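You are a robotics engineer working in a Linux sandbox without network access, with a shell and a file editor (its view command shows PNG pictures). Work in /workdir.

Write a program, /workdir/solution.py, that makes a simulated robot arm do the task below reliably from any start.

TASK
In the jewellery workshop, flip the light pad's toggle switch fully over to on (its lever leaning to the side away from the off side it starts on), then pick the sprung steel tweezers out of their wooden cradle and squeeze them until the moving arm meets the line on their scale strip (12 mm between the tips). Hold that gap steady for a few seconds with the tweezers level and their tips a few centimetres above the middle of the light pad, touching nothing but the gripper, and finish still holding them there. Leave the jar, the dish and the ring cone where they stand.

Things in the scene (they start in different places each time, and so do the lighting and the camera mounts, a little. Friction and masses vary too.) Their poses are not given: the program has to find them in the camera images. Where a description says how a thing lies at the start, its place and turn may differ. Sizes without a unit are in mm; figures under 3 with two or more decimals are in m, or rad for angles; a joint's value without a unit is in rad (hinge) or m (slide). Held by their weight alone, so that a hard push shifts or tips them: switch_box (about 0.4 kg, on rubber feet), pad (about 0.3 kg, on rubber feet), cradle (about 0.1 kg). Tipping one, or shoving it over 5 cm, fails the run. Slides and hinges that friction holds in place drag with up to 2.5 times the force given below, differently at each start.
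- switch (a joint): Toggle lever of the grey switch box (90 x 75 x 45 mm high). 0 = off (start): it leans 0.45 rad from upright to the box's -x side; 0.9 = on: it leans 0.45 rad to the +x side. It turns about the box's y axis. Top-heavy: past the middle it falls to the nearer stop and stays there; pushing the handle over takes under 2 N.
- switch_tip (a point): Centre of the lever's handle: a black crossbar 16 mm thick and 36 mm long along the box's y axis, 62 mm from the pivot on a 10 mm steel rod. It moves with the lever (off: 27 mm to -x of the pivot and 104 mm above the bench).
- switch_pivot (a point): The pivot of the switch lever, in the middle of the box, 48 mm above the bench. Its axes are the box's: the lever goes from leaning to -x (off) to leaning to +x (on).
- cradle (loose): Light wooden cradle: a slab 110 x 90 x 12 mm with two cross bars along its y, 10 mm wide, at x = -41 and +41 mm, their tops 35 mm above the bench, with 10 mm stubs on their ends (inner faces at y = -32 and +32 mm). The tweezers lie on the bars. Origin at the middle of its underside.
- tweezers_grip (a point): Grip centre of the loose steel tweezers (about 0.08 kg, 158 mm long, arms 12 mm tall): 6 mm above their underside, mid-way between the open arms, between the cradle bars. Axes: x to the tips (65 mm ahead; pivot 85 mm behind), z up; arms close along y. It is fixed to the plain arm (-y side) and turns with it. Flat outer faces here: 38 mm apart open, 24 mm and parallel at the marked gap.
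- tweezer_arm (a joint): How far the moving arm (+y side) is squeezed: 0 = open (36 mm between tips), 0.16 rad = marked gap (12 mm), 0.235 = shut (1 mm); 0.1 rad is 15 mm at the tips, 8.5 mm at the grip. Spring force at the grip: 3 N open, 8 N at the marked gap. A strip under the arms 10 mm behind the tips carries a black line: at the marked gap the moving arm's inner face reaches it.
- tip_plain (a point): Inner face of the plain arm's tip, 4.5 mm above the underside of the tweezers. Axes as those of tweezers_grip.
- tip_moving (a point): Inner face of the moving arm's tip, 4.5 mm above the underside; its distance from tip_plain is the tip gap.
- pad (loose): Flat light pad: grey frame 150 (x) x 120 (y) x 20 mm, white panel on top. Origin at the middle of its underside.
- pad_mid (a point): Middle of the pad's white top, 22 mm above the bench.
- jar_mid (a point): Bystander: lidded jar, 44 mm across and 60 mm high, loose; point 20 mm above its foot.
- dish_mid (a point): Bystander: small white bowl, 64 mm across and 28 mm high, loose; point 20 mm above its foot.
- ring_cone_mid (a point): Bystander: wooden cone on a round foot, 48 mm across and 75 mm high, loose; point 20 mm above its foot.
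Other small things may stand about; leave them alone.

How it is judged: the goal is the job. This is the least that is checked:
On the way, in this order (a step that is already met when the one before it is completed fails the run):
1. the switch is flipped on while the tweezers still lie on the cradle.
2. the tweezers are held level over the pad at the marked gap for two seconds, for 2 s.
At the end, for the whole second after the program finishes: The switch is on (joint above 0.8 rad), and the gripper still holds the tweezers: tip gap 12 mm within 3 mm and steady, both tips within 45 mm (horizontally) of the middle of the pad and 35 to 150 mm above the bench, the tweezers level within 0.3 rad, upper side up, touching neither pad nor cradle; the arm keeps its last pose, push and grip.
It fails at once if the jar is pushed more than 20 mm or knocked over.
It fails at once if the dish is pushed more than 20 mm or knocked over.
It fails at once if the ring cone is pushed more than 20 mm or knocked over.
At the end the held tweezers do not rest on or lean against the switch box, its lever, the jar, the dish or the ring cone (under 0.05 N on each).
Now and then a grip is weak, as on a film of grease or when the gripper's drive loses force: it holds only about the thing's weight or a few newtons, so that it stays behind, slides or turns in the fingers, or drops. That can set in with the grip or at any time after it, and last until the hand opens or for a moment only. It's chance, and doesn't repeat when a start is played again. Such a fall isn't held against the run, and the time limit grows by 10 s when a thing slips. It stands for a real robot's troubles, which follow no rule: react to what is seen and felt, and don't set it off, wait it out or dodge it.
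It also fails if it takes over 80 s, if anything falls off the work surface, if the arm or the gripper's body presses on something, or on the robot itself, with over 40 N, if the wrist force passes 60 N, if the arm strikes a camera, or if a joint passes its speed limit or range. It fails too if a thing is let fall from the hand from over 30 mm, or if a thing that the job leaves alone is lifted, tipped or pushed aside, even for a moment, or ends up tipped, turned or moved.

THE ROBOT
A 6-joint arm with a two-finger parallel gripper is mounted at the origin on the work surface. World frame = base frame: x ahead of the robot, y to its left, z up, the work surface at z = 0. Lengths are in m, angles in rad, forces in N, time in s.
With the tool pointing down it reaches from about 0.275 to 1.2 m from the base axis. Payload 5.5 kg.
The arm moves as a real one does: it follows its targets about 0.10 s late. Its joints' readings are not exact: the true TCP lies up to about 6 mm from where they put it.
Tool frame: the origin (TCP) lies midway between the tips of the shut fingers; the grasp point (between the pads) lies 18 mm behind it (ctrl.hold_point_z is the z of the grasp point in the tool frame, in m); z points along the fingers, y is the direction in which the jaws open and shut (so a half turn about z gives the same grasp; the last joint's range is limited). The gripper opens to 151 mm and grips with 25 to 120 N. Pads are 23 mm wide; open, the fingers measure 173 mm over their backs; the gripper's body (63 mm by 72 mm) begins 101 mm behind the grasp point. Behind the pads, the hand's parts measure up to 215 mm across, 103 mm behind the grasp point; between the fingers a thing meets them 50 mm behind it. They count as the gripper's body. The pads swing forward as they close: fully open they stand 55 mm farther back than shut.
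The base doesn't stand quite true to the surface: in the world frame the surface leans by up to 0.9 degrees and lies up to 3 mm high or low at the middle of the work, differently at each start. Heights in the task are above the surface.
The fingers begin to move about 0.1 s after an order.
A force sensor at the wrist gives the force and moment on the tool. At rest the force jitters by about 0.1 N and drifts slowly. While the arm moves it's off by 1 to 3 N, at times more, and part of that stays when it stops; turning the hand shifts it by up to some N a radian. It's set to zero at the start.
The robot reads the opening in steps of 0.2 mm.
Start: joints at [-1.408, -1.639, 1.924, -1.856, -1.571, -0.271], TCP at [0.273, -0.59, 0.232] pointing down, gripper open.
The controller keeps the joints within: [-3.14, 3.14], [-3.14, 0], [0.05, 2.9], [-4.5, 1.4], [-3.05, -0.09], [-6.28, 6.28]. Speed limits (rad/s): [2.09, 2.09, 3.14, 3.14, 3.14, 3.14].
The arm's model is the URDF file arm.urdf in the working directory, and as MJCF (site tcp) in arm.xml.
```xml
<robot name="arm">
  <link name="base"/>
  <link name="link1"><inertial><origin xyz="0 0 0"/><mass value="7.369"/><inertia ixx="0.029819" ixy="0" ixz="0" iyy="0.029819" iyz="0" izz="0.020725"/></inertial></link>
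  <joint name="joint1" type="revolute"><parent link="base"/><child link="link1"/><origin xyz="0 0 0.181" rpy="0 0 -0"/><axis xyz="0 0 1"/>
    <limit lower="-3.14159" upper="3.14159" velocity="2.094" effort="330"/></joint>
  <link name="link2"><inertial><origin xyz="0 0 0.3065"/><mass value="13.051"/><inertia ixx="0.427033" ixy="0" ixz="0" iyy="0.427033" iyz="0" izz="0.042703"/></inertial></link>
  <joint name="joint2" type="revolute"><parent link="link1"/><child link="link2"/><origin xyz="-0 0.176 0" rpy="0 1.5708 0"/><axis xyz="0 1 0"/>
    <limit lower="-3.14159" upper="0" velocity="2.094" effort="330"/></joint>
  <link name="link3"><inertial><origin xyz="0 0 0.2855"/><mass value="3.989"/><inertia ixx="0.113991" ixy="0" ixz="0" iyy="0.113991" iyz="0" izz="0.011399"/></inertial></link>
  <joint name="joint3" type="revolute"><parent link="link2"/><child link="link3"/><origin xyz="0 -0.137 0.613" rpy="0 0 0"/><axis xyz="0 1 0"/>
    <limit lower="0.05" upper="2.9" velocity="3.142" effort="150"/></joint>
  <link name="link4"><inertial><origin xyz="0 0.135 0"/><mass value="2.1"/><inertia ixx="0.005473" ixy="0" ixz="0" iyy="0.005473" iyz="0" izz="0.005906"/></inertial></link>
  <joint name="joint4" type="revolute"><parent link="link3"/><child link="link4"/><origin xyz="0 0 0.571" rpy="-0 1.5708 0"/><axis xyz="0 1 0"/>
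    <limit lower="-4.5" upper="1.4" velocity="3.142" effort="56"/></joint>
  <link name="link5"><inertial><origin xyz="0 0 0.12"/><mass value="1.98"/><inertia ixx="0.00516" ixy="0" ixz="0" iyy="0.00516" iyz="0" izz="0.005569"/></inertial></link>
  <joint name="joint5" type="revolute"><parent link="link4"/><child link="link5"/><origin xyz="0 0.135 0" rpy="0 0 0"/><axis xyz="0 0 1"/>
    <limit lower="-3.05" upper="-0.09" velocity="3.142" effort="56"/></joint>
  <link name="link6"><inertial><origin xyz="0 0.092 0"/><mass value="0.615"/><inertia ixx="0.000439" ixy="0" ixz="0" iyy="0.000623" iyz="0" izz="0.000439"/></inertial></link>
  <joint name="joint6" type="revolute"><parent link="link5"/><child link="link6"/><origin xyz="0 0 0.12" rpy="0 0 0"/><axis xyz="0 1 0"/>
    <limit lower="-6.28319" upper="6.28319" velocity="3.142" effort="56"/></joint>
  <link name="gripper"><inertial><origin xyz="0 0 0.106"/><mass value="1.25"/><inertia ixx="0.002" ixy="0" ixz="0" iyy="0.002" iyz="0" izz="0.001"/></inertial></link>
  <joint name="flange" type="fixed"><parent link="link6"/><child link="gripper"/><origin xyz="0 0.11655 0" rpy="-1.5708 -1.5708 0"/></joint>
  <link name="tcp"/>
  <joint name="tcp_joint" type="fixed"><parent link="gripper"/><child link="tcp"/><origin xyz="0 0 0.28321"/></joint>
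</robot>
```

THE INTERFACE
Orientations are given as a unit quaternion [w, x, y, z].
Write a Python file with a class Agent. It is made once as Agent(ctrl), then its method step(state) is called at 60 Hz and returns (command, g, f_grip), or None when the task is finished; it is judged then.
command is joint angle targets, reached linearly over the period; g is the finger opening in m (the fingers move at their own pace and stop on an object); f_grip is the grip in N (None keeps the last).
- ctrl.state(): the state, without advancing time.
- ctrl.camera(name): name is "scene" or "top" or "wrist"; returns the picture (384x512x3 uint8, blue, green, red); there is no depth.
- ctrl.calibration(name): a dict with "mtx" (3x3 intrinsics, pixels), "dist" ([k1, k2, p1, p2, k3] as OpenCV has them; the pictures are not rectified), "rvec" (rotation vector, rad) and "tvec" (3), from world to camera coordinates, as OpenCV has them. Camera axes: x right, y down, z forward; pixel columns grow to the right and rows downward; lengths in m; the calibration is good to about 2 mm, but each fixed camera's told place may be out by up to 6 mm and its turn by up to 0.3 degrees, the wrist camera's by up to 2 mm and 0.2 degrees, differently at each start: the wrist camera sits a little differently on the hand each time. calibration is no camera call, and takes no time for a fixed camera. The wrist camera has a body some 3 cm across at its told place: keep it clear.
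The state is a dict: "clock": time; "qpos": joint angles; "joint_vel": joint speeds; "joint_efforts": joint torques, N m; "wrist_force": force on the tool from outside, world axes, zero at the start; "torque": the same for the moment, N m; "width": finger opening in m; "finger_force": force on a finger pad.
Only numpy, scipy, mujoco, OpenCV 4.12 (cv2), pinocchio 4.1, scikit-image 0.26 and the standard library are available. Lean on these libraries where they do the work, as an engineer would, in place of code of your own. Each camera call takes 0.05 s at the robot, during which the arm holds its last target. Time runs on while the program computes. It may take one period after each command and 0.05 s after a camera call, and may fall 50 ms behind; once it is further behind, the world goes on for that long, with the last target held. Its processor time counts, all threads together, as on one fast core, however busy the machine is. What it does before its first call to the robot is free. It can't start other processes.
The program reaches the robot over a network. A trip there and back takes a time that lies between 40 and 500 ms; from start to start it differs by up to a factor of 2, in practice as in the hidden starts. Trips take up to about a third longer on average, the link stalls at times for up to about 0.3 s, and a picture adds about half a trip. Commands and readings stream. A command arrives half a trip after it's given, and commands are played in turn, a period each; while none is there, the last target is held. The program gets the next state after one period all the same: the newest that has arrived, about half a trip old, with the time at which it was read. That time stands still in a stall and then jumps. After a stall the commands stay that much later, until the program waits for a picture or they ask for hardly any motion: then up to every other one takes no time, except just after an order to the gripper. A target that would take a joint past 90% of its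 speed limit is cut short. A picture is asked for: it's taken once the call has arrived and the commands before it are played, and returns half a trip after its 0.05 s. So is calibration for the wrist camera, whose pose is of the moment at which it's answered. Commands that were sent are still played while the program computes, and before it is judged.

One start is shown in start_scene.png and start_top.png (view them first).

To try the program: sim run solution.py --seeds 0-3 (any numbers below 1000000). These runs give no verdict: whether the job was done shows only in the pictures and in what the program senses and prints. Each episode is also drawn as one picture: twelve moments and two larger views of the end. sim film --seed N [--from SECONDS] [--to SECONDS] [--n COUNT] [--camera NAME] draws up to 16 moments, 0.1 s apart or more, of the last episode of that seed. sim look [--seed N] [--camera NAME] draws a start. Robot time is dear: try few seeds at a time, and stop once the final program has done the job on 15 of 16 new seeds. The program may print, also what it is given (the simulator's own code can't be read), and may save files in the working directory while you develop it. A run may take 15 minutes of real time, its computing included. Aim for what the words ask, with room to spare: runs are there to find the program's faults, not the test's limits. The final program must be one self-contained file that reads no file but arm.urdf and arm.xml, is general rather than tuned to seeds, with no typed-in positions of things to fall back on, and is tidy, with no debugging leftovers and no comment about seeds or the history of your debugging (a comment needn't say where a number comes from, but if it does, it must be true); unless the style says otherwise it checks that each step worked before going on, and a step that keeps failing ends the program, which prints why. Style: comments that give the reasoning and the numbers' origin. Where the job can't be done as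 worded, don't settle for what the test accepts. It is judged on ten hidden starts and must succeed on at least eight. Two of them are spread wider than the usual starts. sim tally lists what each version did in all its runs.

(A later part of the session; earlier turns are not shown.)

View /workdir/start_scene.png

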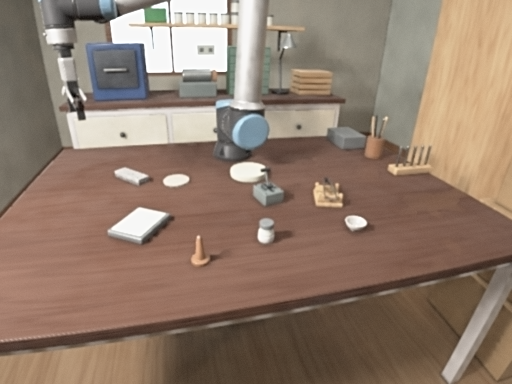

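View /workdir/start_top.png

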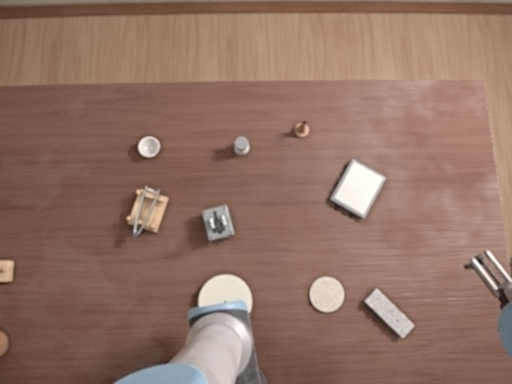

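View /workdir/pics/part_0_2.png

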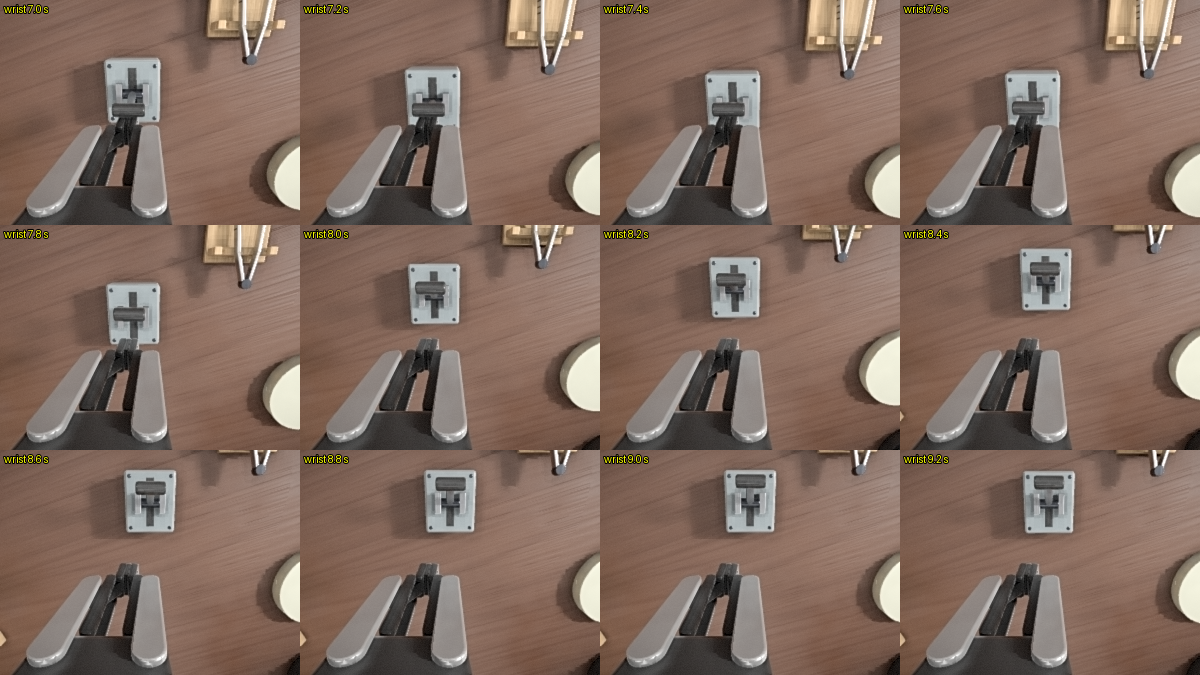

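```bash
cd /workdir; python - <<'E'
s=open('solution.py').read()
def rep(a,b):
    global s
    assert s.count(a)==1,a
    s=s.replace(a,b)
rep("PANEL_SIZE = (134 * MM, 104 * MM) ","PANEL_SIZE = (132 * MM, 102 * MM) ")
rep("(0, 0, 134, 104, WHITE)","(0, 0, 132, 102, WHITE)")
rep("[[-85, 0, 6], [-43, 10, 6],","[[-85, 2.2, 6], [-40, 10, 6],")
rep("np.clip((70 - lab","np.clip((85 - lab")
rep("""            # The lever falls the rest of the way. Stopping 10 mm short of its stop spares the
            # box, which about 2 N at the handle would tip.
            yield from self.move(pushing_at(0.27 + 0.07 * attempt), speed=0.08)
            yield from self.move(at_height(start, SAFE_Z), speed=0.2)
""","""            # The lever sinks the rest of the way, which takes up to a second. Going slowly and
            # ending 7 mm short of the stop spares the box, which 2 N at the handle could tip.
            yield from self.move(pushing_at(0.33 + 0.04 * attempt), speed=0.055)
            yield from self.move(at_height(start, SAFE_Z), speed=0.2)
            yield from self.pause(0.3)
""")
rep("if lean > LEVER_STOP - 0.08:","if lean > LEVER_STOP - 0.06:")
rep("""        # the tweezers down. The fingers stop about 0.2 mm wide of their order under this load.
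""","""        # the tweezers down.
""")
rep("np.linspace(self.opening, MARKED_WIDTH - 0.2 * MM,","np.linspace(self.opening, SQUEEZE,")
rep("""self.state["width"] < MARKED_WIDTH + 0.3 * MM, 1.5)""","""self.state["width"] < SQUEEZE + 0.5 * MM, 1.5)""")
rep("""abs(self.state["width"] - MARKED_WIDTH) > 0.8 * MM""","""self.state["width"] > SQUEEZE + MM""")
rep("""HOVER = 45""","""# Under the spring's load the fingers read 0.2 mm wide of their order, and at a reading of 24 mm
# the pictures show the tips 0.8 mm too far apart, which is 0.4 mm at the fingers.
SQUEEZE = MARKED_WIDTH - 0.6 * MM
HOVER = 45""")
open('solution.py','w').write(s)
E
cat > dev/inj.py <<'E'
class Inj(Dev):
    t0=None; n=0
    def feel_forward(s,d):
        z0=s.hand()[2,3];k=len(LOG)
        r=yield from super().feel_forward(d)
        F=[l[0]['wrist_force'][2] for l in LOG[k:]]
        print('%.1f feel'%s.state['clock'],r,'%.4f -> %.4f tip %.4f'%(z0,s.hand()[2,3],s.hand()[2,3]+pad_setback(s.state['width'])),'Fmax %.1f'%(max(F)-F[0])); return r
    def holding_yaw(s):
        s.a=s.hand()[:2,3].copy(); return super().holding_yaw()
    def step(s,st):
        r=super().step(st)
        if r is None: return r
        if s.t0 is None and s.held is not None and hasattr(s,'a'):
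            p=s.hand()[:3,3]; d=np.linalg.norm(p[:2]-s.pad[:2,3]); d0=np.linalg.norm(p[:2]-s.a)
            if (WHEN=='carry' and d0>d-.02) or (WHEN=='hold' and d<.08 and p[2]<s.pad[2,3]+.033): s.t0=st['clock']; print('inject',st['clock'],p)
        if s.t0 is not None:
            s.n+=1
            if WHAT=='fake' and s.n==60: s.trouble='fake'
            if WHAT=='drop' and s.n<16: return r[0],0.045,r[2]
            if WHAT=='turn' and s.n<25: return r[0],0.0372,r[2]
        return r
Agent=Inj
E
cat > dev/mk.sh <<'E'
(cat solution.py dev/wrap.py; echo "WHEN='$1';WHAT='$2'"; cat dev/inj.py) > inj_$1_$2.py; sim run inj_$1_$2.py --seeds $3
E
sh dev/mk.sh hold fake 4; sh dev/mk.sh carry drop 5;  sh dev/mk.sh hold drop 6
```

```text
seed 4: stopped at 80.00 s: out of time (80.0 s, 2.06 s of it while the program computed)
  peaks (forces smoothed over 0.04 s; joint_speed as a share of its limit): {'wrist_N': 40.65, 'joint_speed': 0.57}
  printed:
    2.3 find_rectangle [ 0.5695 -0.3512  0.021   0.0426  0.     -0.    ]
    5.0 find_rectangle [ 0.6426  0.222   0.038   2.5505 -0.     -0.    ]
    5.0 find_lean -0.49
    10.0 find_rectangle [ 0.6424  0.2225  0.042  -0.5874 -0.      0.    ]
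    10.0 find_lean 0.45
    11.8 spot_tweezers (0.55, array([ 0.6568,  0.0001,  0.041 , -0.1396,  0.    ,  0.    ]))
    14.4 fit_tweezers (array([ 0.654 ,  0.0001,  0.0394, -0.1252,  0.0148, -0.022 ]), 0.99)
    inject 24.1917 [ 0.4954 -0.3398  0.0531]
    29.6 feel True 0.0400 -> 0.0263 tip 0.0272 Fmax 25.9
    Gripping again at 30.6 s: fake
    32.2 spot_tweezers (0.42, array([ 0.5887, -0.3484,  0.022 , -0.1396,  0.    ,  0.    ]))
    35.3 fit_tweezers (array([ 0.5922, -0.3502,  0.0288, -0.1508,  0.0108,  0.0032]), 0.87)
    40.8 feel True 0.0321 -> 0.0223 tip 0.0270 Fmax 34.0
    49.8 feel False 0.0449 -> 0.0289 tip 0.0297 Fmax 0.6
    Gripping again at 50.8 s: the tweezers moved in the fingers
    52.3 spot_tweezers (0.37, array([ 0.591 , -0.3498,  0.022 , -0.0698,  0.    ,  0.    ]))
    55.3 fit_tweezers (array([ 0.5894, -0.3494,  0.0287, -0.1058,  0.0051, -0.0008]), 0.88)
    60.4 feel True 0.0320 -> 0.0224 tip 0.0271 Fmax 25.4
    69.5 feel False 0.0450 -> 0.0290 tip 0.0299 Fmax 1.2
    Gripping again at 70.4 s: the tweezers moved in the fingers
    72.1 spot_tweezers (0.37, array([ 0.5911, -0.3498,  0.022 , -0.0698,  0.    ,  0.    ]))
    75.1 fit_tweezers (array([ 0.5894, -0.3494,  0.0285, -0.1068,  0.0053,  0.0026]), 0.88)
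seed 4 drawn, picture: /workdir/pics/film_7_4.png
1 run
seed 5: ran (44.58 s, 1.21 s of it while the program computed)
  peaks (forces smoothed over 0.04 s; joint_speed as a share of its limit): {'wrist_N': 18.78, 'joint_speed': 0.58}
  printed:
    3.8 find_rectangle [ 0.4654  0.0687  0.0181  2.9388 -0.0001 -0.    ]
    5.4 find_rectangle [ 0.4242 -0.2067  0.0406 -0.244   0.      0.    ]
    5.4 find_lean -0.44
    10.3 find_rectangle [ 0.4266 -0.2072  0.0396 -0.2407 -0.      0.    ]
    10.3 find_lean 0.45
    12.4 spot_tweezers (0.48, array([ 0.5075,  0.2033,  0.041 , -0.2793,  0.    ,  0.    ]))
    15.1 fit_tweezers (array([ 0.5036,  0.2028,  0.0405, -0.2517,  0.0093, -0.0075]), 0.99)
    inject 21.9917 [0.4459 0.1534 0.1   ]
    Gripping again at 23.9 s: the fingers gave way
    25.3 spot_tweezers (0.47, array([ 0.3771,  0.0828,  0.022 , -0.8378,  0.    ,  0.    ]))
    28.6 fit_tweezers (array([ 0.3739,  0.0851,  0.0205, -0.7835, -0.1567,  0.1141]), 0.82)
    33.4 feel True 0.0222 -> 0.0125 tip 0.0173 Fmax 18.8
    marks 57.7,6.5 57.4,6.6 55.5,6.6 56.1,6.8 56.0,6.7 56.1,6.7 56.1,6.8 56.1,6.8 56.1,6.8 56.1,6.8 56.0,6.7
    gaps 12.0 12.2 11.1 13.8 12.1 12.0 12.0 12.0 12.0 12.0 12.0
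    end [ 0.4106  0.12    0.0618 -0.7533 -0.     -3.1416] w 0.0237 f 8.4
    dev/r_316412.pkl
seed 5 drawn, picture: /workdir/pics/film_8_5.png
1 run
seed 6: stopped at 80.00 s: out of time (80.0 s, 2.45 s of it while the program computed)
  peaks (forces smoothed over 0.04 s; joint_speed as a share of its limit): {'wrist_N': 30.37, 'joint_speed': 0.59}
  printed:
    3.2 find_rectangle [ 0.6948 -0.039   0.0211  0.5183  0.     -0.    ]
    5.3 find_rectangle [ 0.4538 -0.2264  0.0494 -2.9541 -0.      0.    ]
    5.3 find_lean -0.45
    10.1 find_rectangle [ 0.4541 -0.2263  0.0487  0.1869  0.     -0.    ]
    10.1 find_lean 0.46
    12.6 spot_tweezers (0.54, array([0.5077, 0.2439, 0.041 , 0.0698, 0.    , 0.    ]))
    15.6 fit_tweezers (array([ 0.5087,  0.2436,  0.0441,  0.0577,  0.0095, -0.0135]), 1.0)
    inject 25.2333 [ 0.6199 -0.0423  0.0532]
    Gripping again at 27.6 s: the fingers gave way
    28.7 spot_tweezers (0.45, array([ 0.6204, -0.0663,  0.022 , -0.1396,  0.    ,  0.    ]))
    31.6 fit_tweezers (array([ 0.6175, -0.0666,  0.0254, -0.1463, -0.1595,  0.1135]), 0.76)
    37.2 feel True 0.0271 -> 0.0160 tip 0.0207 Fmax 22.3
    Gripping again at 40.6 s: the tips are 6.5 mm apart
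    42.1 spot_tweezers (0.47, array([ 0.6207, -0.0672,  0.022 , -0.1396,  0.    ,  0.    ]))
    45.1 fit_tweezers (array([ 0.6174, -0.0665,  0.0254, -0.1451, -0.1623,  0.102 ]), 0.78)
    50.7 feel True 0.0270 -> 0.0163 tip 0.0210 Fmax 23.3
    Gripping again at 54.3 s: the tips are 7.9 mm apart
    55.8 spot_tweezers (0.47, array([ 0.6206, -0.0671,  0.022 , -0.1396,  0.    ,  0.    ]))
    58.7 fit_tweezers (array([ 0.6173, -0.0663,  0.0256, -0.1448, -0.1671,  0.1087]), 0.77)
    64.1 feel True 0.0272 -> 0.0160 tip 0.0207 Fmax 24.0
    Gripping again at 67.5 s: the tips are 9.4 mm apart
    69.0 spot_tweezers (0.47, array([ 0.6205, -0.0669,  0.022 , -0.1396,  0.    ,  0.    ]))
    71.9 fit_tweezers (array([ 0.6172, -0.066 ,  0.0256, -0.1429, -0.1672,  0.1228]), 0.8)
    77.4 feel True 0.0272 -> 0.0153 tip 0.0200 Fmax 26.1
seed 6 drawn, picture: /workdir/pics/film_9_6.png
1 run
```

```bash
cd /workdir; sim film --seed 4 --from 40 --to 51 --n 12 --camera wrist; sim film --seed 6 --from 28.5 --to 41 --n 12 --camera wrist; python dev/show.py 316412:9,10,11,12,13,14,15,16,-1
```

View /workdir/m.png

```text
picture: /workdir/pics/part_1_4.png
picture: /workdir/pics/part_2_6.png
```

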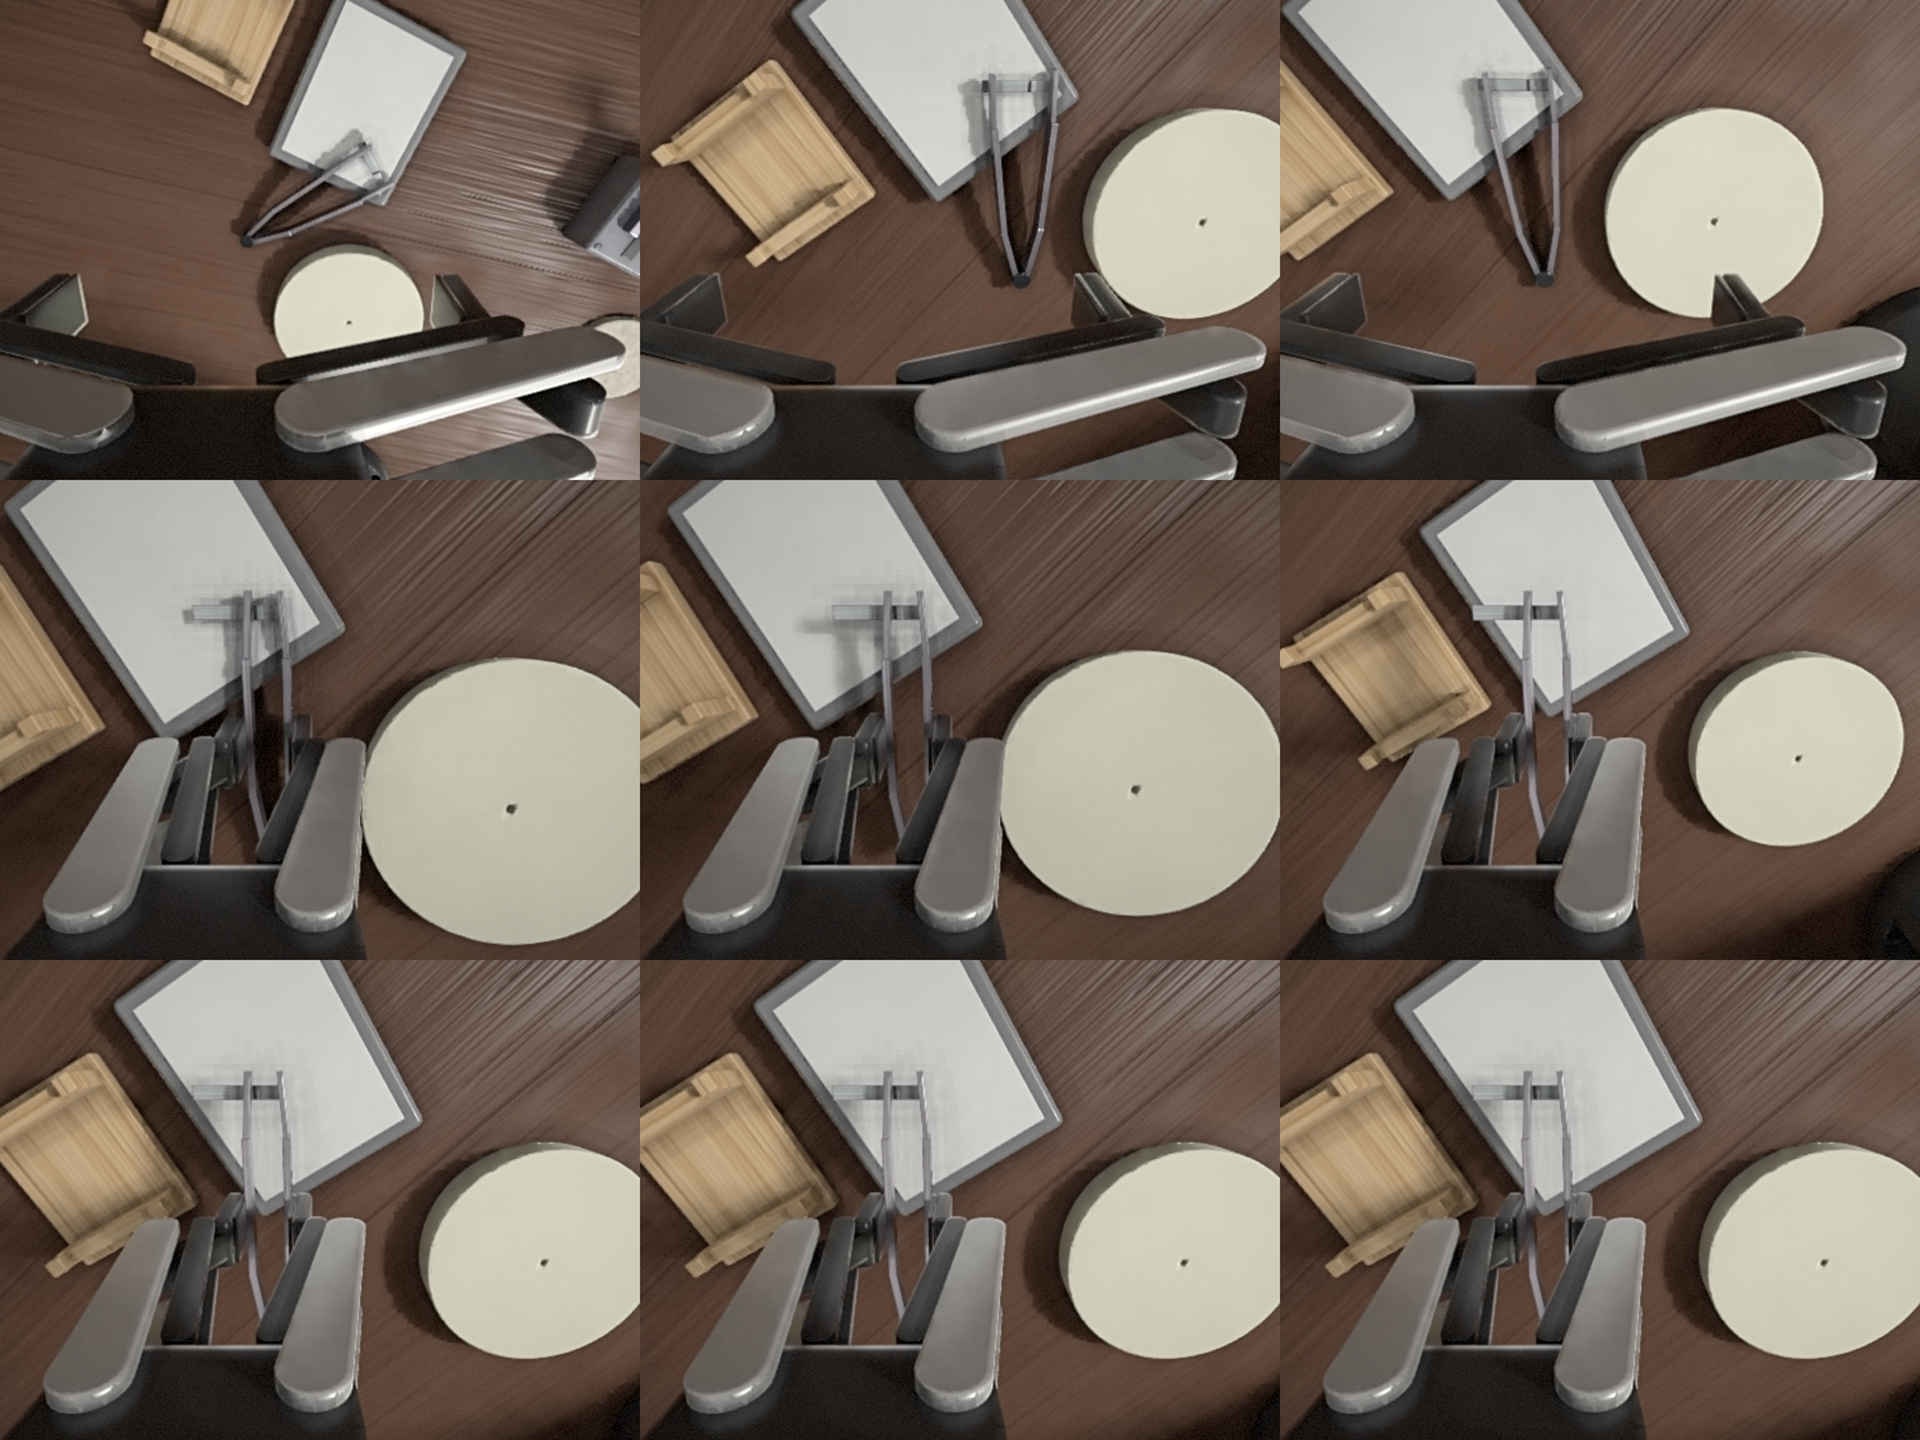

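View /workdir/pics/part_1_4.png

View /workdir/pics/part_2_6.png

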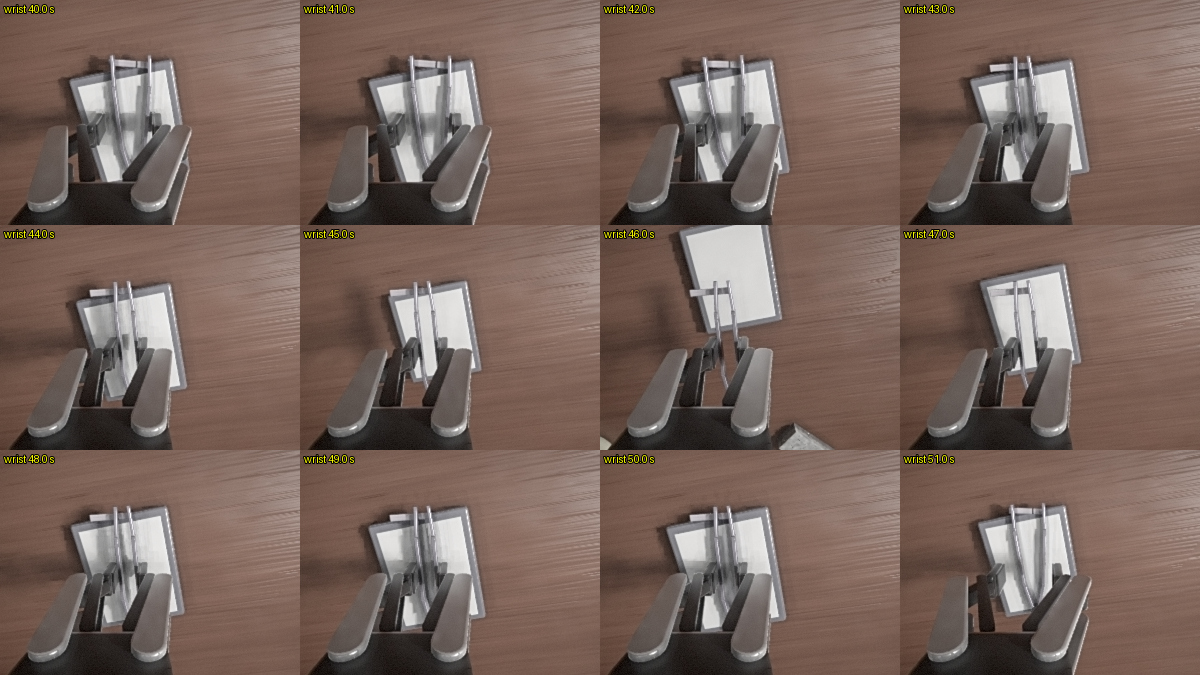

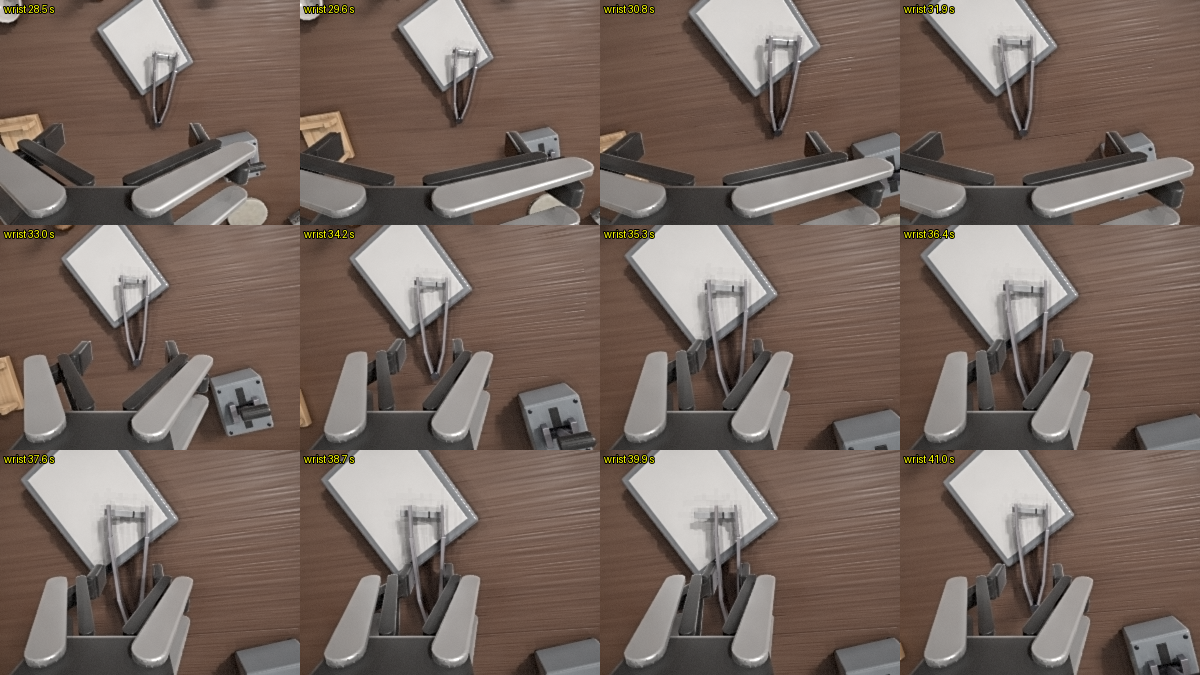

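```bash
cd /workdir; cat > dev/t4.py <<'E'
import sys,pickle,glob,time; sys.path.insert(0,'.')
from solution import *
rows=[]
def add(v,T):
    lab,g=v.plan(T@pose((.045,0,.003)),.03,.035,.00025)
    ch=[np.clip(lab[...,0]*2.55,0,255),np.clip(128+lab[...,1]*12,0,255),np.clip(128-lab[...,2]*12,0,255),np.clip(steel_response(lab)*400,0,255)]
    rows.append(np.vstack([np.dstack([c]*3) for c in ch]+[cv2.cvtColor(lab,cv2.COLOR_Lab2BGR)*255])[::-1].astype('u1'))
for f,k in (('316412',2),('316412',3),('321370',-1),('314303',-1),('312283',-1)):
    R,C,L=pickle.load(open(f'dev/r_{f}.pkl','rb'));c=[c for c in C if c[0]=='find_mark'][k];add(View(*R[c[1][0]]),c[2][0])
P2=pickle.load(open('dev/p2.pkl','rb'))[0];d=P2[7];add(View(d['im'],d['cal'],camera_pose(d['cal'])),Arm().forward(d['q'])@pose((0,0,-.016),roll=np.pi))
cv2.imwrite('m.png',np.hstack(rows))
E
python dev/t4.py
```

View /workdir/m.png

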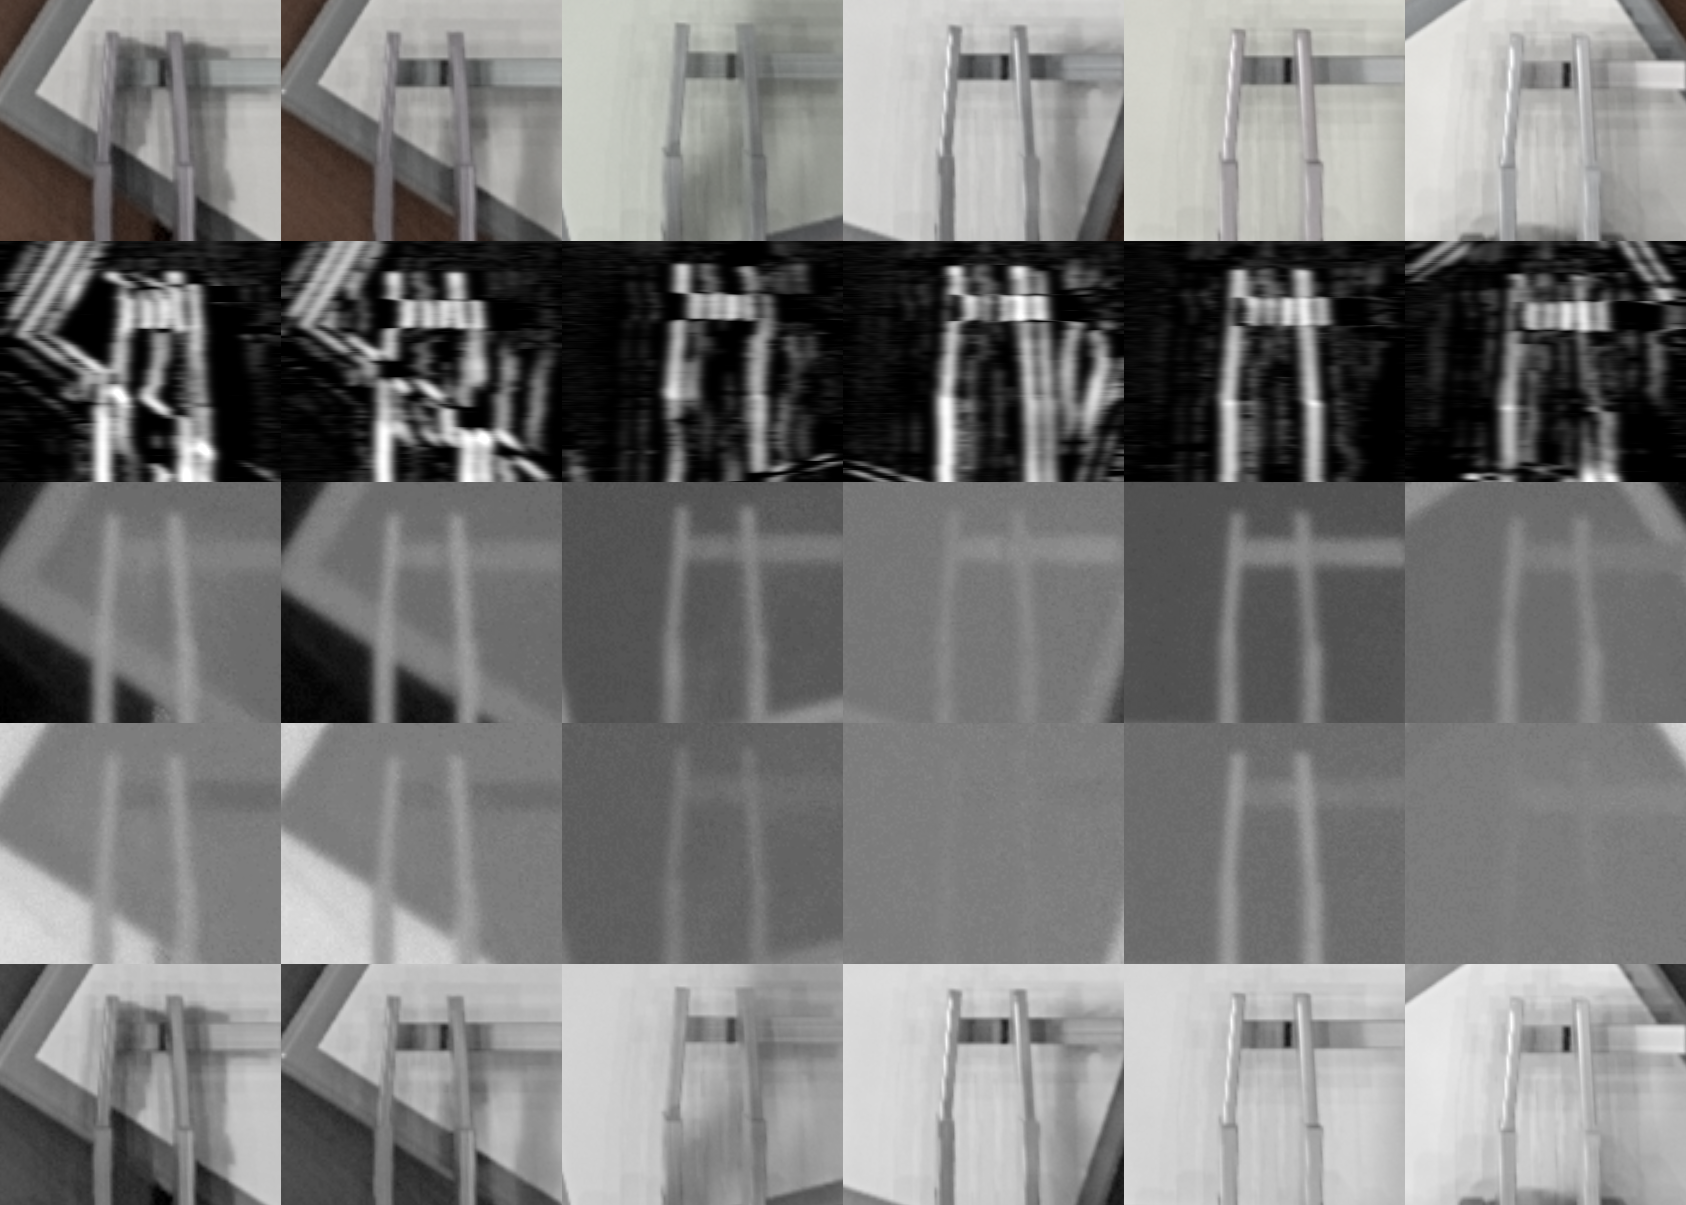

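```bash
cd /workdir; cat > dev/ed.py <<'E'
class Ed:
    def __enter__(e): e.s=open('solution.py').read(); return e
    def __call__(e,a,b):
        assert e.s.count(a)==1,(e.s.count(a),a)
        e.s=e.s.replace(a,b)
    def between(e,a,b,new):
        i=e.s.index(a);j=e.s.index(b,i);e.s=e.s[:i]+new+e.s[j:]
    def __exit__(e,t,*a):
        if t is None: open('solution.py','w').write(e.s)
E
PYTHONPATH=dev python - <<'E'
from ed import Ed
with Ed() as e:
    e.between("def steel_response","def search_across",'''def steel_response(lab, step=PROFILE_STEP):
    """Along axis 1: a grey stripe, about an arm wide, that is bluer than both its sides.

    The steel is bluer than the bench, the cradle and even the white pad (there by only 2 to 5
    units), and unlike lightness this is not upset by shadows or highlights.
    """
    reach = round(4.5 * MM / step)
    yellow = gaussian_filter1d(lab[..., 2], 0.5 * MM / step, axis=1)
    padded = np.pad(yellow, ((0, 0), (reach, reach)), mode="edge")
    contrast = np.maximum(np.minimum(padded[:, :-2 * reach], padded[:, 2 * reach:]) - yellow, 0)
    response = contrast / (contrast + 2) * np.exp(-(chroma(lab) / 14) ** 2)
    return gaussian_filter1d(response, MM / step, axis=1)


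''')
    e.between("def find_mark","def find_gap",'''def find_mark(view, held, expected, reach):
    """Where the scale's black line shows, in the tweezers' frame, within (x, y) reach of a place."""
    step, flank = 0.2 * MM, 8
    lab, grid = view.plan(held @ pose(expected), reach[0] + 3 * MM, reach[1] + 3 * MM, step)
    light = cv2.blur(lab[..., 0], (3, 25))          # the line is about 6 mm long and 1 mm wide
    beside = np.minimum(np.roll(light, flank, axis=1), np.roll(light, -flank, axis=1))
    score = (beside - light) / (beside + 10) * (cv2.blur(chroma(lab), (15, 25)) < 10)
    score[np.any(np.abs(grid[..., :2]) > reach, axis=-1)] = 0
    print('score',round(float(score.max()),2),end=' ')
    if score.max() < 0.15:
        return None
    peak = grid[peak_of(score)]
    line = (score > 0.8 * score.max()) & (np.abs(grid[..., 1] - peak[1]) < MM)
    return expected + grid[line].mean(axis=0)


''')
E
cat > dev/t5.py <<'E'
import sys,pickle,glob,time; sys.path.insert(0,'.')
from solution import *
np.set_printoptions(precision=4,suppress=True,linewidth=200)
def sh(T): return None if T is None else np.r_[T[:3,3],Rotation.from_matrix(T[:3,:3]).as_euler('ZYX')]
for f in sorted(glob.glob('dev/r_*')):
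    R,C,L=pickle.load(open(f,'rb'));V=lambda i:View(*R[i]);print(f);n=0
    for name,ii,a,r in C:
        if name=='spot_tweezers':
            v=V(ii[0]);H=v.camera@np.linalg.inv(np.linalg.inv(Arm().forward(L[0][1]))@camera_pose(R[1][1]))
            for c in OPEN_HAND: v.hide(apply(H,c))
            s,T=spot_tweezers(v,*a);print('spot',round(float(s),2),sh(T),'decoy',[round(float(spot_tweezers(v,a[0]+o,.06)[0]),2) for o in ((0,.17,0),(0,-.17,0))])
        if name=='fit_tweezers': T,s=fit_tweezers([V(i) for i in ii],*a);print('fit',sh(T),round(s,2),'was',sh(r[0]))
        if name=='find_gap' and n<5:
            n+=1;print(find_mark(V(ii[0]),a[0],MARK,(.007,.004)),'%.1f'%(find_gap(V(ii[0]),*a)*1e3))
V=lambda d:View(d['im'],d['cal'],camera_pose(d['cal']));P2=pickle.load(open('dev/p2.pkl','rb'))[0]
s,T=spot_tweezers(V(P2[8]),(.5,.29,.028),.04);T,q=fit_tweezers([V(P2[8]),V(P2[9])],T);print(s,sh(T),q)
E
python dev/t5.py
```

```text
dev/r_312283.pkl
spot 0.58 [ 0.547 -0.247  0.041  0.     0.     0.   ] decoy [0.04, 0.02]
fit [ 0.542  -0.246   0.0365  0.0132 -0.0131 -0.0187] 0.95 was [ 0.5418 -0.246   0.0366  0.0132 -0.0079 -0.0126]
score 0.49 [ 0.057   0.0071 -0.005 ] 12.9
score 0.5 [ 0.0565  0.0072 -0.005 ] 13.0
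score 0.66 [ 0.0567  0.007  -0.005 ] 12.6
score 0.63 [ 0.0566  0.007  -0.005 ] 12.5
score 0.63 [ 0.0566  0.007  -0.005 ] 12.5
dev/r_314303.pkl
spot 0.51 [ 0.5759  0.0997  0.041  -0.2793  0.      0.    ] decoy [0.03, 0.03]
fit [ 0.5731  0.1008  0.0398 -0.2543 -0.0009 -0.0148] 0.97 was [ 0.5723  0.101   0.0398 -0.2547  0.0041 -0.0126]
score 0.52 [ 0.0578  0.0063 -0.005 ] 13.0
score 0.56 [ 0.0575  0.0064 -0.005 ] 13.2
score 0.54 [ 0.0574  0.0065 -0.005 ] 13.0
score 0.54 [ 0.0575  0.0065 -0.005 ] 12.8
score 0.54 [ 0.0575  0.0065 -0.005 ] 13.0
dev/r_316412.pkl
spot 0.52 [ 0.506   0.2037  0.041  -0.2793  0.      0.    ] decoy [0.02, 0.07]
fit [ 0.5035  0.2029  0.0401 -0.2539  0.0095 -0.0049] 0.97 was [ 0.5036  0.2028  0.0405 -0.2517  0.0093 -0.0075]
score 0.5 [ 0.0577  0.0065 -0.005 ] 12.0
score 0.5 [ 0.0574  0.0066 -0.005 ] 12.1
spot 0.35 [ 0.3791  0.0805  0.022  -0.8378  0.      0.    ] decoy [0.03, 0.08]
fit [ 0.3754  0.084   0.0207 -0.7801 -0.155   0.153 ] 0.99 was [ 0.3739  0.0851  0.0205 -0.7835 -0.1567  0.1141]
score 0.36 [ 0.0555  0.0066 -0.005 ] 12.2
score 0.44 [ 0.0561  0.0068 -0.005 ] 12.4
score 0.44 [ 0.056   0.0067 -0.005 ] 12.4
dev/r_321370.pkl
spot 0.44 [ 0.5916 -0.251   0.041  -0.2793  0.      0.    ] decoy [0.06, 0.02]
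fit [ 0.5901 -0.2503  0.0394 -0.2464  0.0216 -0.006 ] 0.99 was [ 0.5893 -0.2502  0.0393 -0.2461  0.0136 -0.0009]
score 0.46 [ 0.0573  0.0084 -0.005 ] 12.8
score 0.45 [ 0.0576  0.0084 -0.005 ] 12.8
score 0.31 [ 0.0576  0.0085 -0.005 ] 12.8
score 0.33 [ 0.0576  0.0085 -0.005 ] 13.0
score 0.31 [ 0.0576  0.0085 -0.005 ] 13.0
0.3148279 [0.5118 0.2939 0.0372 0.1521 0.0147 0.0599] 0.8703703703703703
```

```bash
cd /workdir; PYTHONPATH=dev python - <<'E'
from ed import Ed
with Ed() as e:
    e("    print('score',round(float(score.max()),2),end=' ')\n","")
    e.between("def find_gap","def find_clutter",'''def find_tips(view, held):
    """The gap between the tips of held tweezers, and how far to +y its middle shows."""
    points, normals = tweezers_outline(MARKED_ANGLE, np.arange(35, 64, 2) * MM)
    offset, _ = search_across(view, apply(held, points), normals @ held[:3, :3].T,
                              steel_response, 6 * MM)
    moving, plain = np.median(np.split(offset, 2), axis=1)
    return 2 * ARM_LINE[-1, 1] - TIP_THICKNESS + moving - plain, (moving + plain) / 2


''')
    e("if score < 0.2:\n                continue","if score < 0.14:        # they score 0.3 or more, other things under 0.1\n                continue")
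    e("HOVER = 45 * MM ","HOVER = 50 * MM ")
    e.between("# The wrist moment puts","APPROACH_WIDTH =",'''# The wrist moment puts the tweezers' centre of mass about 20 mm behind the grip centre. Gripping
# 7 mm back lessens the twist on the pads and still leaves 17 mm to the cradle's rear bar. The
# other places, also on the arms' flat faces, serve when something beside them blocks a finger.
GRIP_PLACES = (-7 * MM, -26 * MM, 12 * MM)
''')
    e("""        self.mark = None            # where their black line was when gripped, in the tool frame
""","""        self.first_seen = None      # where their black line and their tips showed when gripped
""")
    e("""        self.clutter = find_clutter(overview, pad)
""","")
    e("""        box = self.find_from_top(overview, "switch box\"""","""        self.clutter = find_clutter(overview, pad)
        box = self.find_from_top(overview, "switch box\"""")
    e.between("        for _ in range(GRIP_TRIES):","            if (yield from self.pick_and_hold",'''        for attempt in range(GRIP_TRIES):
            tweezers = yield from self.locate_tweezers(near, radius)
            on_cradle = attempt == 0        # after a slip they may lie anyhow, even on the cradle
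            if on_cradle and (abs(tweezers[2, 3] - CRADLED_Z) > 20 * MM or tilt_of(tweezers) > 0.2):
                raise Failure("the tweezers are not lying on their cradle")
''')
    e.between("    def settle","    def set_opening",'''    def settle(self):
        """Wait for the readings, which lag by the link and the servo, to reach the target."""
        def error():
            return np.abs(self.state["qpos"] - self.q).max()

        yield from self.wait_until(lambda: error() < 3e-4, 1.5)
        if error() > 0.01:          # a light contact leaves less than this
            raise Failure("the arm does not reach its target")

''')
    e("""The target leads the latest reading by 2 mm at most, which bounds the force however late
        the readings come. 6 N stands clear of the sensor's 3 N error in motion.""","""6 N stands clear of the sensor's 3 N error in motion. The target leads the latest reading
        by 1.5 mm at most, so however late the readings come, a contact (about 14 N/mm, measured
        on the pad) peaks near 30 N.""")
    e("reached + 2 * MM","reached + 1.5 * MM")
    e("range(10 * RATE)","range(15 * RATE)")
    e("""            centre = near + np.r_[shift, 0] * radius
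""","""            centre = near + np.r_[shift, 0] * radius
            centre[:2] *= max(1.0, 0.35 / np.linalg.norm(centre[:2]))       # not too near the base
""")
    e.between("    def grip(self","        # The pads swing forward as they close.",'''    def straddle(self, tweezers, on_cradle):
        """Bring the part-open fingers down on both sides of the tweezers."""
        def hand_at(x, fingertips):
            return tweezers @ hand_down((x, 0, fingertips - pad_setback(APPROACH_WIDTH)))

        # Fingertips 13 mm below the arms' middle put the arms on the middle of the pads, and leave
        # 16 mm to the cradle's slab. Anywhere else the fingers feel for what lies beneath.
        depth = 13 * MM
        yield from self.rise_to(SAFE_Z)
        self.opening = APPROACH_WIDTH
        yield from self.move(hand_at(GRIP_PLACES[0], SAFE_Z - tweezers[2, 3]))
        yield from self.set_opening(APPROACH_WIDTH)
        if on_cradle:
            yield from self.move(hand_at(GRIP_PLACES[0], -depth), speed=0.12)
            return
        for x in GRIP_PLACES:
            yield from self.move(hand_at(x, 35 * MM), speed=0.25)
            yield from self.move(hand_at(x, 10 * MM), speed=0.08)
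            if not (yield from self.feel_forward(10 * MM + depth)):
                return
            fingertips = apply(np.linalg.inv(tweezers), self.hand()[:3, 3])[2]
            if fingertips + pad_setback(APPROACH_WIDTH) < 3 * MM:
                # Back off, so that the pads' swing in closing ends 1.5 mm short of the surface.
                swing = pad_setback(APPROACH_WIDTH) - pad_setback(OPEN_WIDTH)
                yield from self.move(self.hand() @ pose((0, 0, -swing - 1.5 * MM)))
                return
            yield from self.move(hand_at(x, 35 * MM), speed=0.15)
        raise Failure("there is no room for the fingers beside the tweezers")

    def grip(self, tweezers, on_cradle):
        """Squeeze the tweezers to the marked gap where they lie."""
        if on_cradle or tilt_of(tweezers) < 0.05:       # so small a tilt is the fit's noise
            tweezers = pose(tweezers[:3, 3], yaw_of(tweezers))
        if tilt_of(tweezers) > 0.7:
            raise Failure("the tweezers lie too steeply to be gripped")
        yield from self.straddle(tweezers, on_cradle)
        yield from self.settle()
        held = np.linalg.inv(self.hand()) @ tweezers

''')
    e("self.held, self.mark, self.trouble = held","self.held, self.first_seen, self.trouble = held")
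    e.between("    def grip_is_sound","    def let_go",'''    def trouble_seen(self, view):
        """What a wrist picture shows to be wrong with the grip, or None.

        The camera sits 24 mm to one side, so a turn of 0.15 rad between the pads shifts the black
        line and the tips sideways by 1 to 1.5 mm. A slide shifts the line lengthways.
        """
        held = self.hand() @ self.held
        gap, middle = find_tips(view, held)
        if self.first_seen is None:
            mark = find_mark(view, held, MARK, (7 * MM, 4 * MM))
            if mark is None:
                return "the scale's line is out of sight"
            self.first_seen = mark, middle
        mark, first_middle = self.first_seen
        if (find_mark(view, held, mark, (4 * MM, 1.5 * MM)) is None
                or abs(middle - first_middle) > 1.2 * MM):
            return "the tweezers moved in the fingers"
        if abs(gap - MARKED_GAP) > 2.5 * MM:
            return f"the tips are {gap / MM:.1f} mm apart"
        return None

    def grip_is_sound(self):
        """Check by eye as well, since sliding or turning between the pads cannot be felt."""
        if self.trouble is None:
            view = yield from self.picture()
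            self.trouble = self.trouble or self.trouble_seen(view)
            yield       # takes in the readings that came during the picture
        return self.trouble is None

''')
    e.between("        gripped = self.hand()","        yield from self.move(at_height(hold, z)",'''        gripped, yaw = self.hand(), self.holding_yaw()
        tips = pose(self.pad[:3, 3] + (0, 0, HOVER), yaw)
        hold = tips @ pose((-TIP_X, 0, 0)) @ np.linalg.inv(self.held)
        # 100 mm clears the tallest bystander (75 mm); only the lever calls for more.
        passes_switch = distance_to_segment(self.box[:3, 3], gripped[:3, 3], hold[:3, 3]) < 0.18
        z = SAFE_Z if passes_switch else 0.10

        # Checking on the way up catches a weak grip while they can still go straight back down.
        for lifted in (gripped @ pose((0, 0, -20 * MM)), at_height(gripped, z)):
            if (yield from self.grip_is_sound()):
                yield from self.move(lifted, speed=0.2, acceleration=0.7)
        if not (yield from self.grip_is_sound()):
            yield from self.let_go(gripped)
            return False

''')
    e("""their tips 7 mm below its lowest centre""","""reaching 9 mm below its centre""")
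    e("handle_centre(LEVER_STOP)[2] - 7 * MM","handle_centre(LEVER_STOP)[2] - 9 * MM")
s=open('dev/wrap.py').read()
s=s.replace("tr('find_gap',None)","tr('find_tips',None)").replace("if r is None:","if r is None or (st['clock']>78 and not hasattr(s,'dumped')):\n            s.dumped=1")
s=s.replace("apply(np.linalg.inv(c[2][0]),c[3])[:2]*1e3","c[3][:2]*1e3").replace("'%.1f'%(c[3]*1e3) for c in CALLS if c[0]=='find_gap'","'%.1f/%.1f'%(c[3][0]*1e3,c[3][1]*1e3) for c in CALLS if c[0]=='find_tips'")
s=s.replace("print('end',","print('mount',s.mount[:3,3],'end',")
open('dev/wrap.py','w').write(s)
s=open('dev/inj.py').read()
s=s.replace("    def holding_yaw","""    def grip_is_sound(s):
        if WHAT=='pitch' and s.t0 is not None and not hasattr(s,'did'):
            s.did=1;H=s.hand();c=pose(s.pad[:3,3],yaw_of(H))
            tilt=lambda z:c@pose((-.01,0,z),pitch=.75)@np.linalg.inv(s.held)
            yield from s.move(tilt(.08));yield from s.move(tilt(.024),speed=.05);yield from s.move(tilt(.09));yield from s.move(at_height(H,.1))
        return (yield from super().grip_is_sound())
    def holding_yaw""")
open('dev/inj.py','w').write(s)
E
sed -i 's/find_gap/find_tips/' dev/t5.py
sh dev/mk.sh hold pitch 4;  sh dev/mk.sh hold drop 6; sh dev/mk.sh carry drop 7
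```

```text
seed 4: ran (31.13 s, 0.76 s of it while the program computed)
  peaks (forces smoothed over 0.04 s; joint_speed as a share of its limit): {'wrist_N': 6.77, 'joint_speed': 0.57}
  printed:
    2.2 find_rectangle [ 0.5696 -0.3512  0.021   0.043   0.     -0.    ]
    5.0 find_rectangle [ 0.6425  0.222   0.0377  2.5494 -0.     -0.    ]
    5.0 find_lean -0.49
    10.0 find_rectangle [ 0.6424  0.2225  0.0422 -0.5877 -0.      0.    ]
    10.0 find_lean 0.45
    11.7 spot_tweezers (0.62, array([ 0.6568,  0.0001,  0.041 , -0.1396,  0.    ,  0.    ]))
    14.3 fit_tweezers (array([ 0.654 ,  0.0002,  0.0393, -0.1259,  0.0142, -0.0199]), 0.99)
    marks 57.0,7.5 56.9,7.5 56.5,7.5 56.6,7.4 56.5,7.5 56.6,7.5 56.5,7.5 56.5,7.5 56.5,7.5 56.5,7.5 56.5,7.5
    gaps 12.0/1.5 12.5/1.2 12.2/1.1 12.0/1.2 12.0/1.2 12.0/1.2 12.0/1.2 12.0/1.2 12.0/1.2 12.0/1.2
    mount [ 0.088   0.0239 -0.223 ] end [ 0.4984 -0.3403  0.0547 -0.1525  0.      3.1416] w 0.0237 f 8.5
    dev/r_318038.pkl
seed 4 drawn, picture: /workdir/pics/film_10_4.png
1 run
seed 6: ran (32.21 s, 0.78 s of it while the program computed)
  peaks (forces smoothed over 0.04 s; joint_speed as a share of its limit): {'wrist_N': 3.41, 'joint_speed': 0.59}
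  printed:
    3.3 find_rectangle [ 0.6948 -0.039   0.0211  0.5175  0.     -0.    ]
    5.3 find_rectangle [ 0.4538 -0.2264  0.0493 -2.9535 -0.      0.    ]
    5.3 find_lean -0.45
    10.2 find_rectangle [ 0.4541 -0.2263  0.0488  0.1868  0.     -0.    ]
    10.2 find_lean 0.46
    12.7 spot_tweezers (0.6, array([0.5092, 0.244 , 0.041 , 0.0698, 0.    , 0.    ]))
    15.6 fit_tweezers (array([ 0.509 ,  0.2436,  0.0439,  0.0572,  0.0122, -0.0162]), 0.99)
    marks 57.1,6.7 57.2,6.7 56.7,6.7 56.6,6.7 56.5,6.7 56.5,6.7 56.5,6.7 56.5,6.7 56.5,6.7 56.5,6.7 56.5,6.7
    gaps 12.2/0.9 12.2/0.9 12.0/0.8 12.0/0.8 12.0/0.8 12.0/0.8 12.0/0.8 12.0/0.8 12.0/0.8 12.0/0.8
    mount [ 0.088   0.0239 -0.223 ] end [ 0.6229 -0.0422  0.0548  0.0439  0.      3.1416] w 0.0237 f 8.4
    dev/r_356301.pkl
seed 6 drawn, picture: /workdir/pics/film_11_6.png
1 run
seed 7: ran (58.05 s, 3.08 s of it while the program computed)
  peaks (forces smoothed over 0.04 s; joint_speed as a share of its limit): {'wrist_N': 46.83, 'joint_speed': 0.59}
  printed:
    4.7 find_rectangle [ 0.5815  0.3821  0.0255  2.6888 -0.     -0.    ]
    7.3 find_rectangle [ 0.6588 -0.2853  0.0442  0.0699 -0.     -0.    ]
    7.3 find_lean -0.47
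    12.2 find_rectangle [ 0.6589 -0.2852  0.0436  0.0688 -0.     -0.    ]
    12.2 find_lean 0.44
    13.8 spot_tweezers (0.5, array([ 0.6034, -0.0546,  0.041 ,  0.0698,  0.    ,  0.    ]))
    16.3 fit_tweezers (array([ 0.6016, -0.0555,  0.041 ,  0.0513, -0.0047, -0.0128]), 0.97)
    inject 24.6917 [0.5534 0.1536 0.1   ]
    Gripping again at 26.7 s: the fingers gave way
    27.8 spot_tweezers (0.44, array([0.5557, 0.2599, 0.022 , 0.2094, 0.    , 0.    ]))
    30.5 fit_tweezers (array([ 0.5501,  0.2574,  0.0087,  0.1741, -0.0118, -0.0151]), 1.0)
    35.9 feel True 0.0140 -> 0.0012 tip 0.0059 Fmax 42.4
    46.2 feel False 0.0483 -> 0.0323 tip 0.0332 Fmax 1.2
    Gripping again at 47.2 s: the tweezers moved in the fingers
    48.7 spot_tweezers (0.07, array([ 0.5892,  0.3388,  0.022 , -0.3491,  0.    ,  0.    ]))
    49.4 spot_tweezers (0.06, array([ 0.5878,  0.3393,  0.022 , -0.3491,  0.    ,  0.    ]))
    50.8 spot_tweezers (0.04, array([ 0.603 ,  0.41  ,  0.022 , -0.6283,  0.    ,  0.    ]))
    52.6 spot_tweezers (0.07, array([ 0.5809,  0.342 ,  0.022 , -0.3491,  0.    ,  0.    ]))
    54.2 spot_tweezers (0.04, array([ 0.6094,  0.4104,  0.022 , -0.4887,  0.    ,  0.    ]))
    56.1 spot_tweezers (0.06, array([ 0.5789,  0.3408,  0.022 , -0.3491,  0.    ,  0.    ]))
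    Giving up at 56.1 s: the tweezers cannot be found
    marks 56.4,8.2 56.4,8.2 56.4,8.2 56.5,8.2 54.7,8.9 54.6,8.9 54.9,8.6 55.1,8.6 55.1,8.6
    gaps 12.0/2.0 12.2/1.9 12.2/1.9 12.0/2.5 12.0/2.5 12.0/2.3 8.2/-0.9
    mount [ 0.088   0.0239 -0.223 ] end [ 0.4537  0.3884  0.195   0.668  -0.     -3.1416] w 0.1500 f 0.0
    dev/r_294418.pkl
seed 7 drawn, picture: /workdir/pics/film_12_7.png
1 run
```

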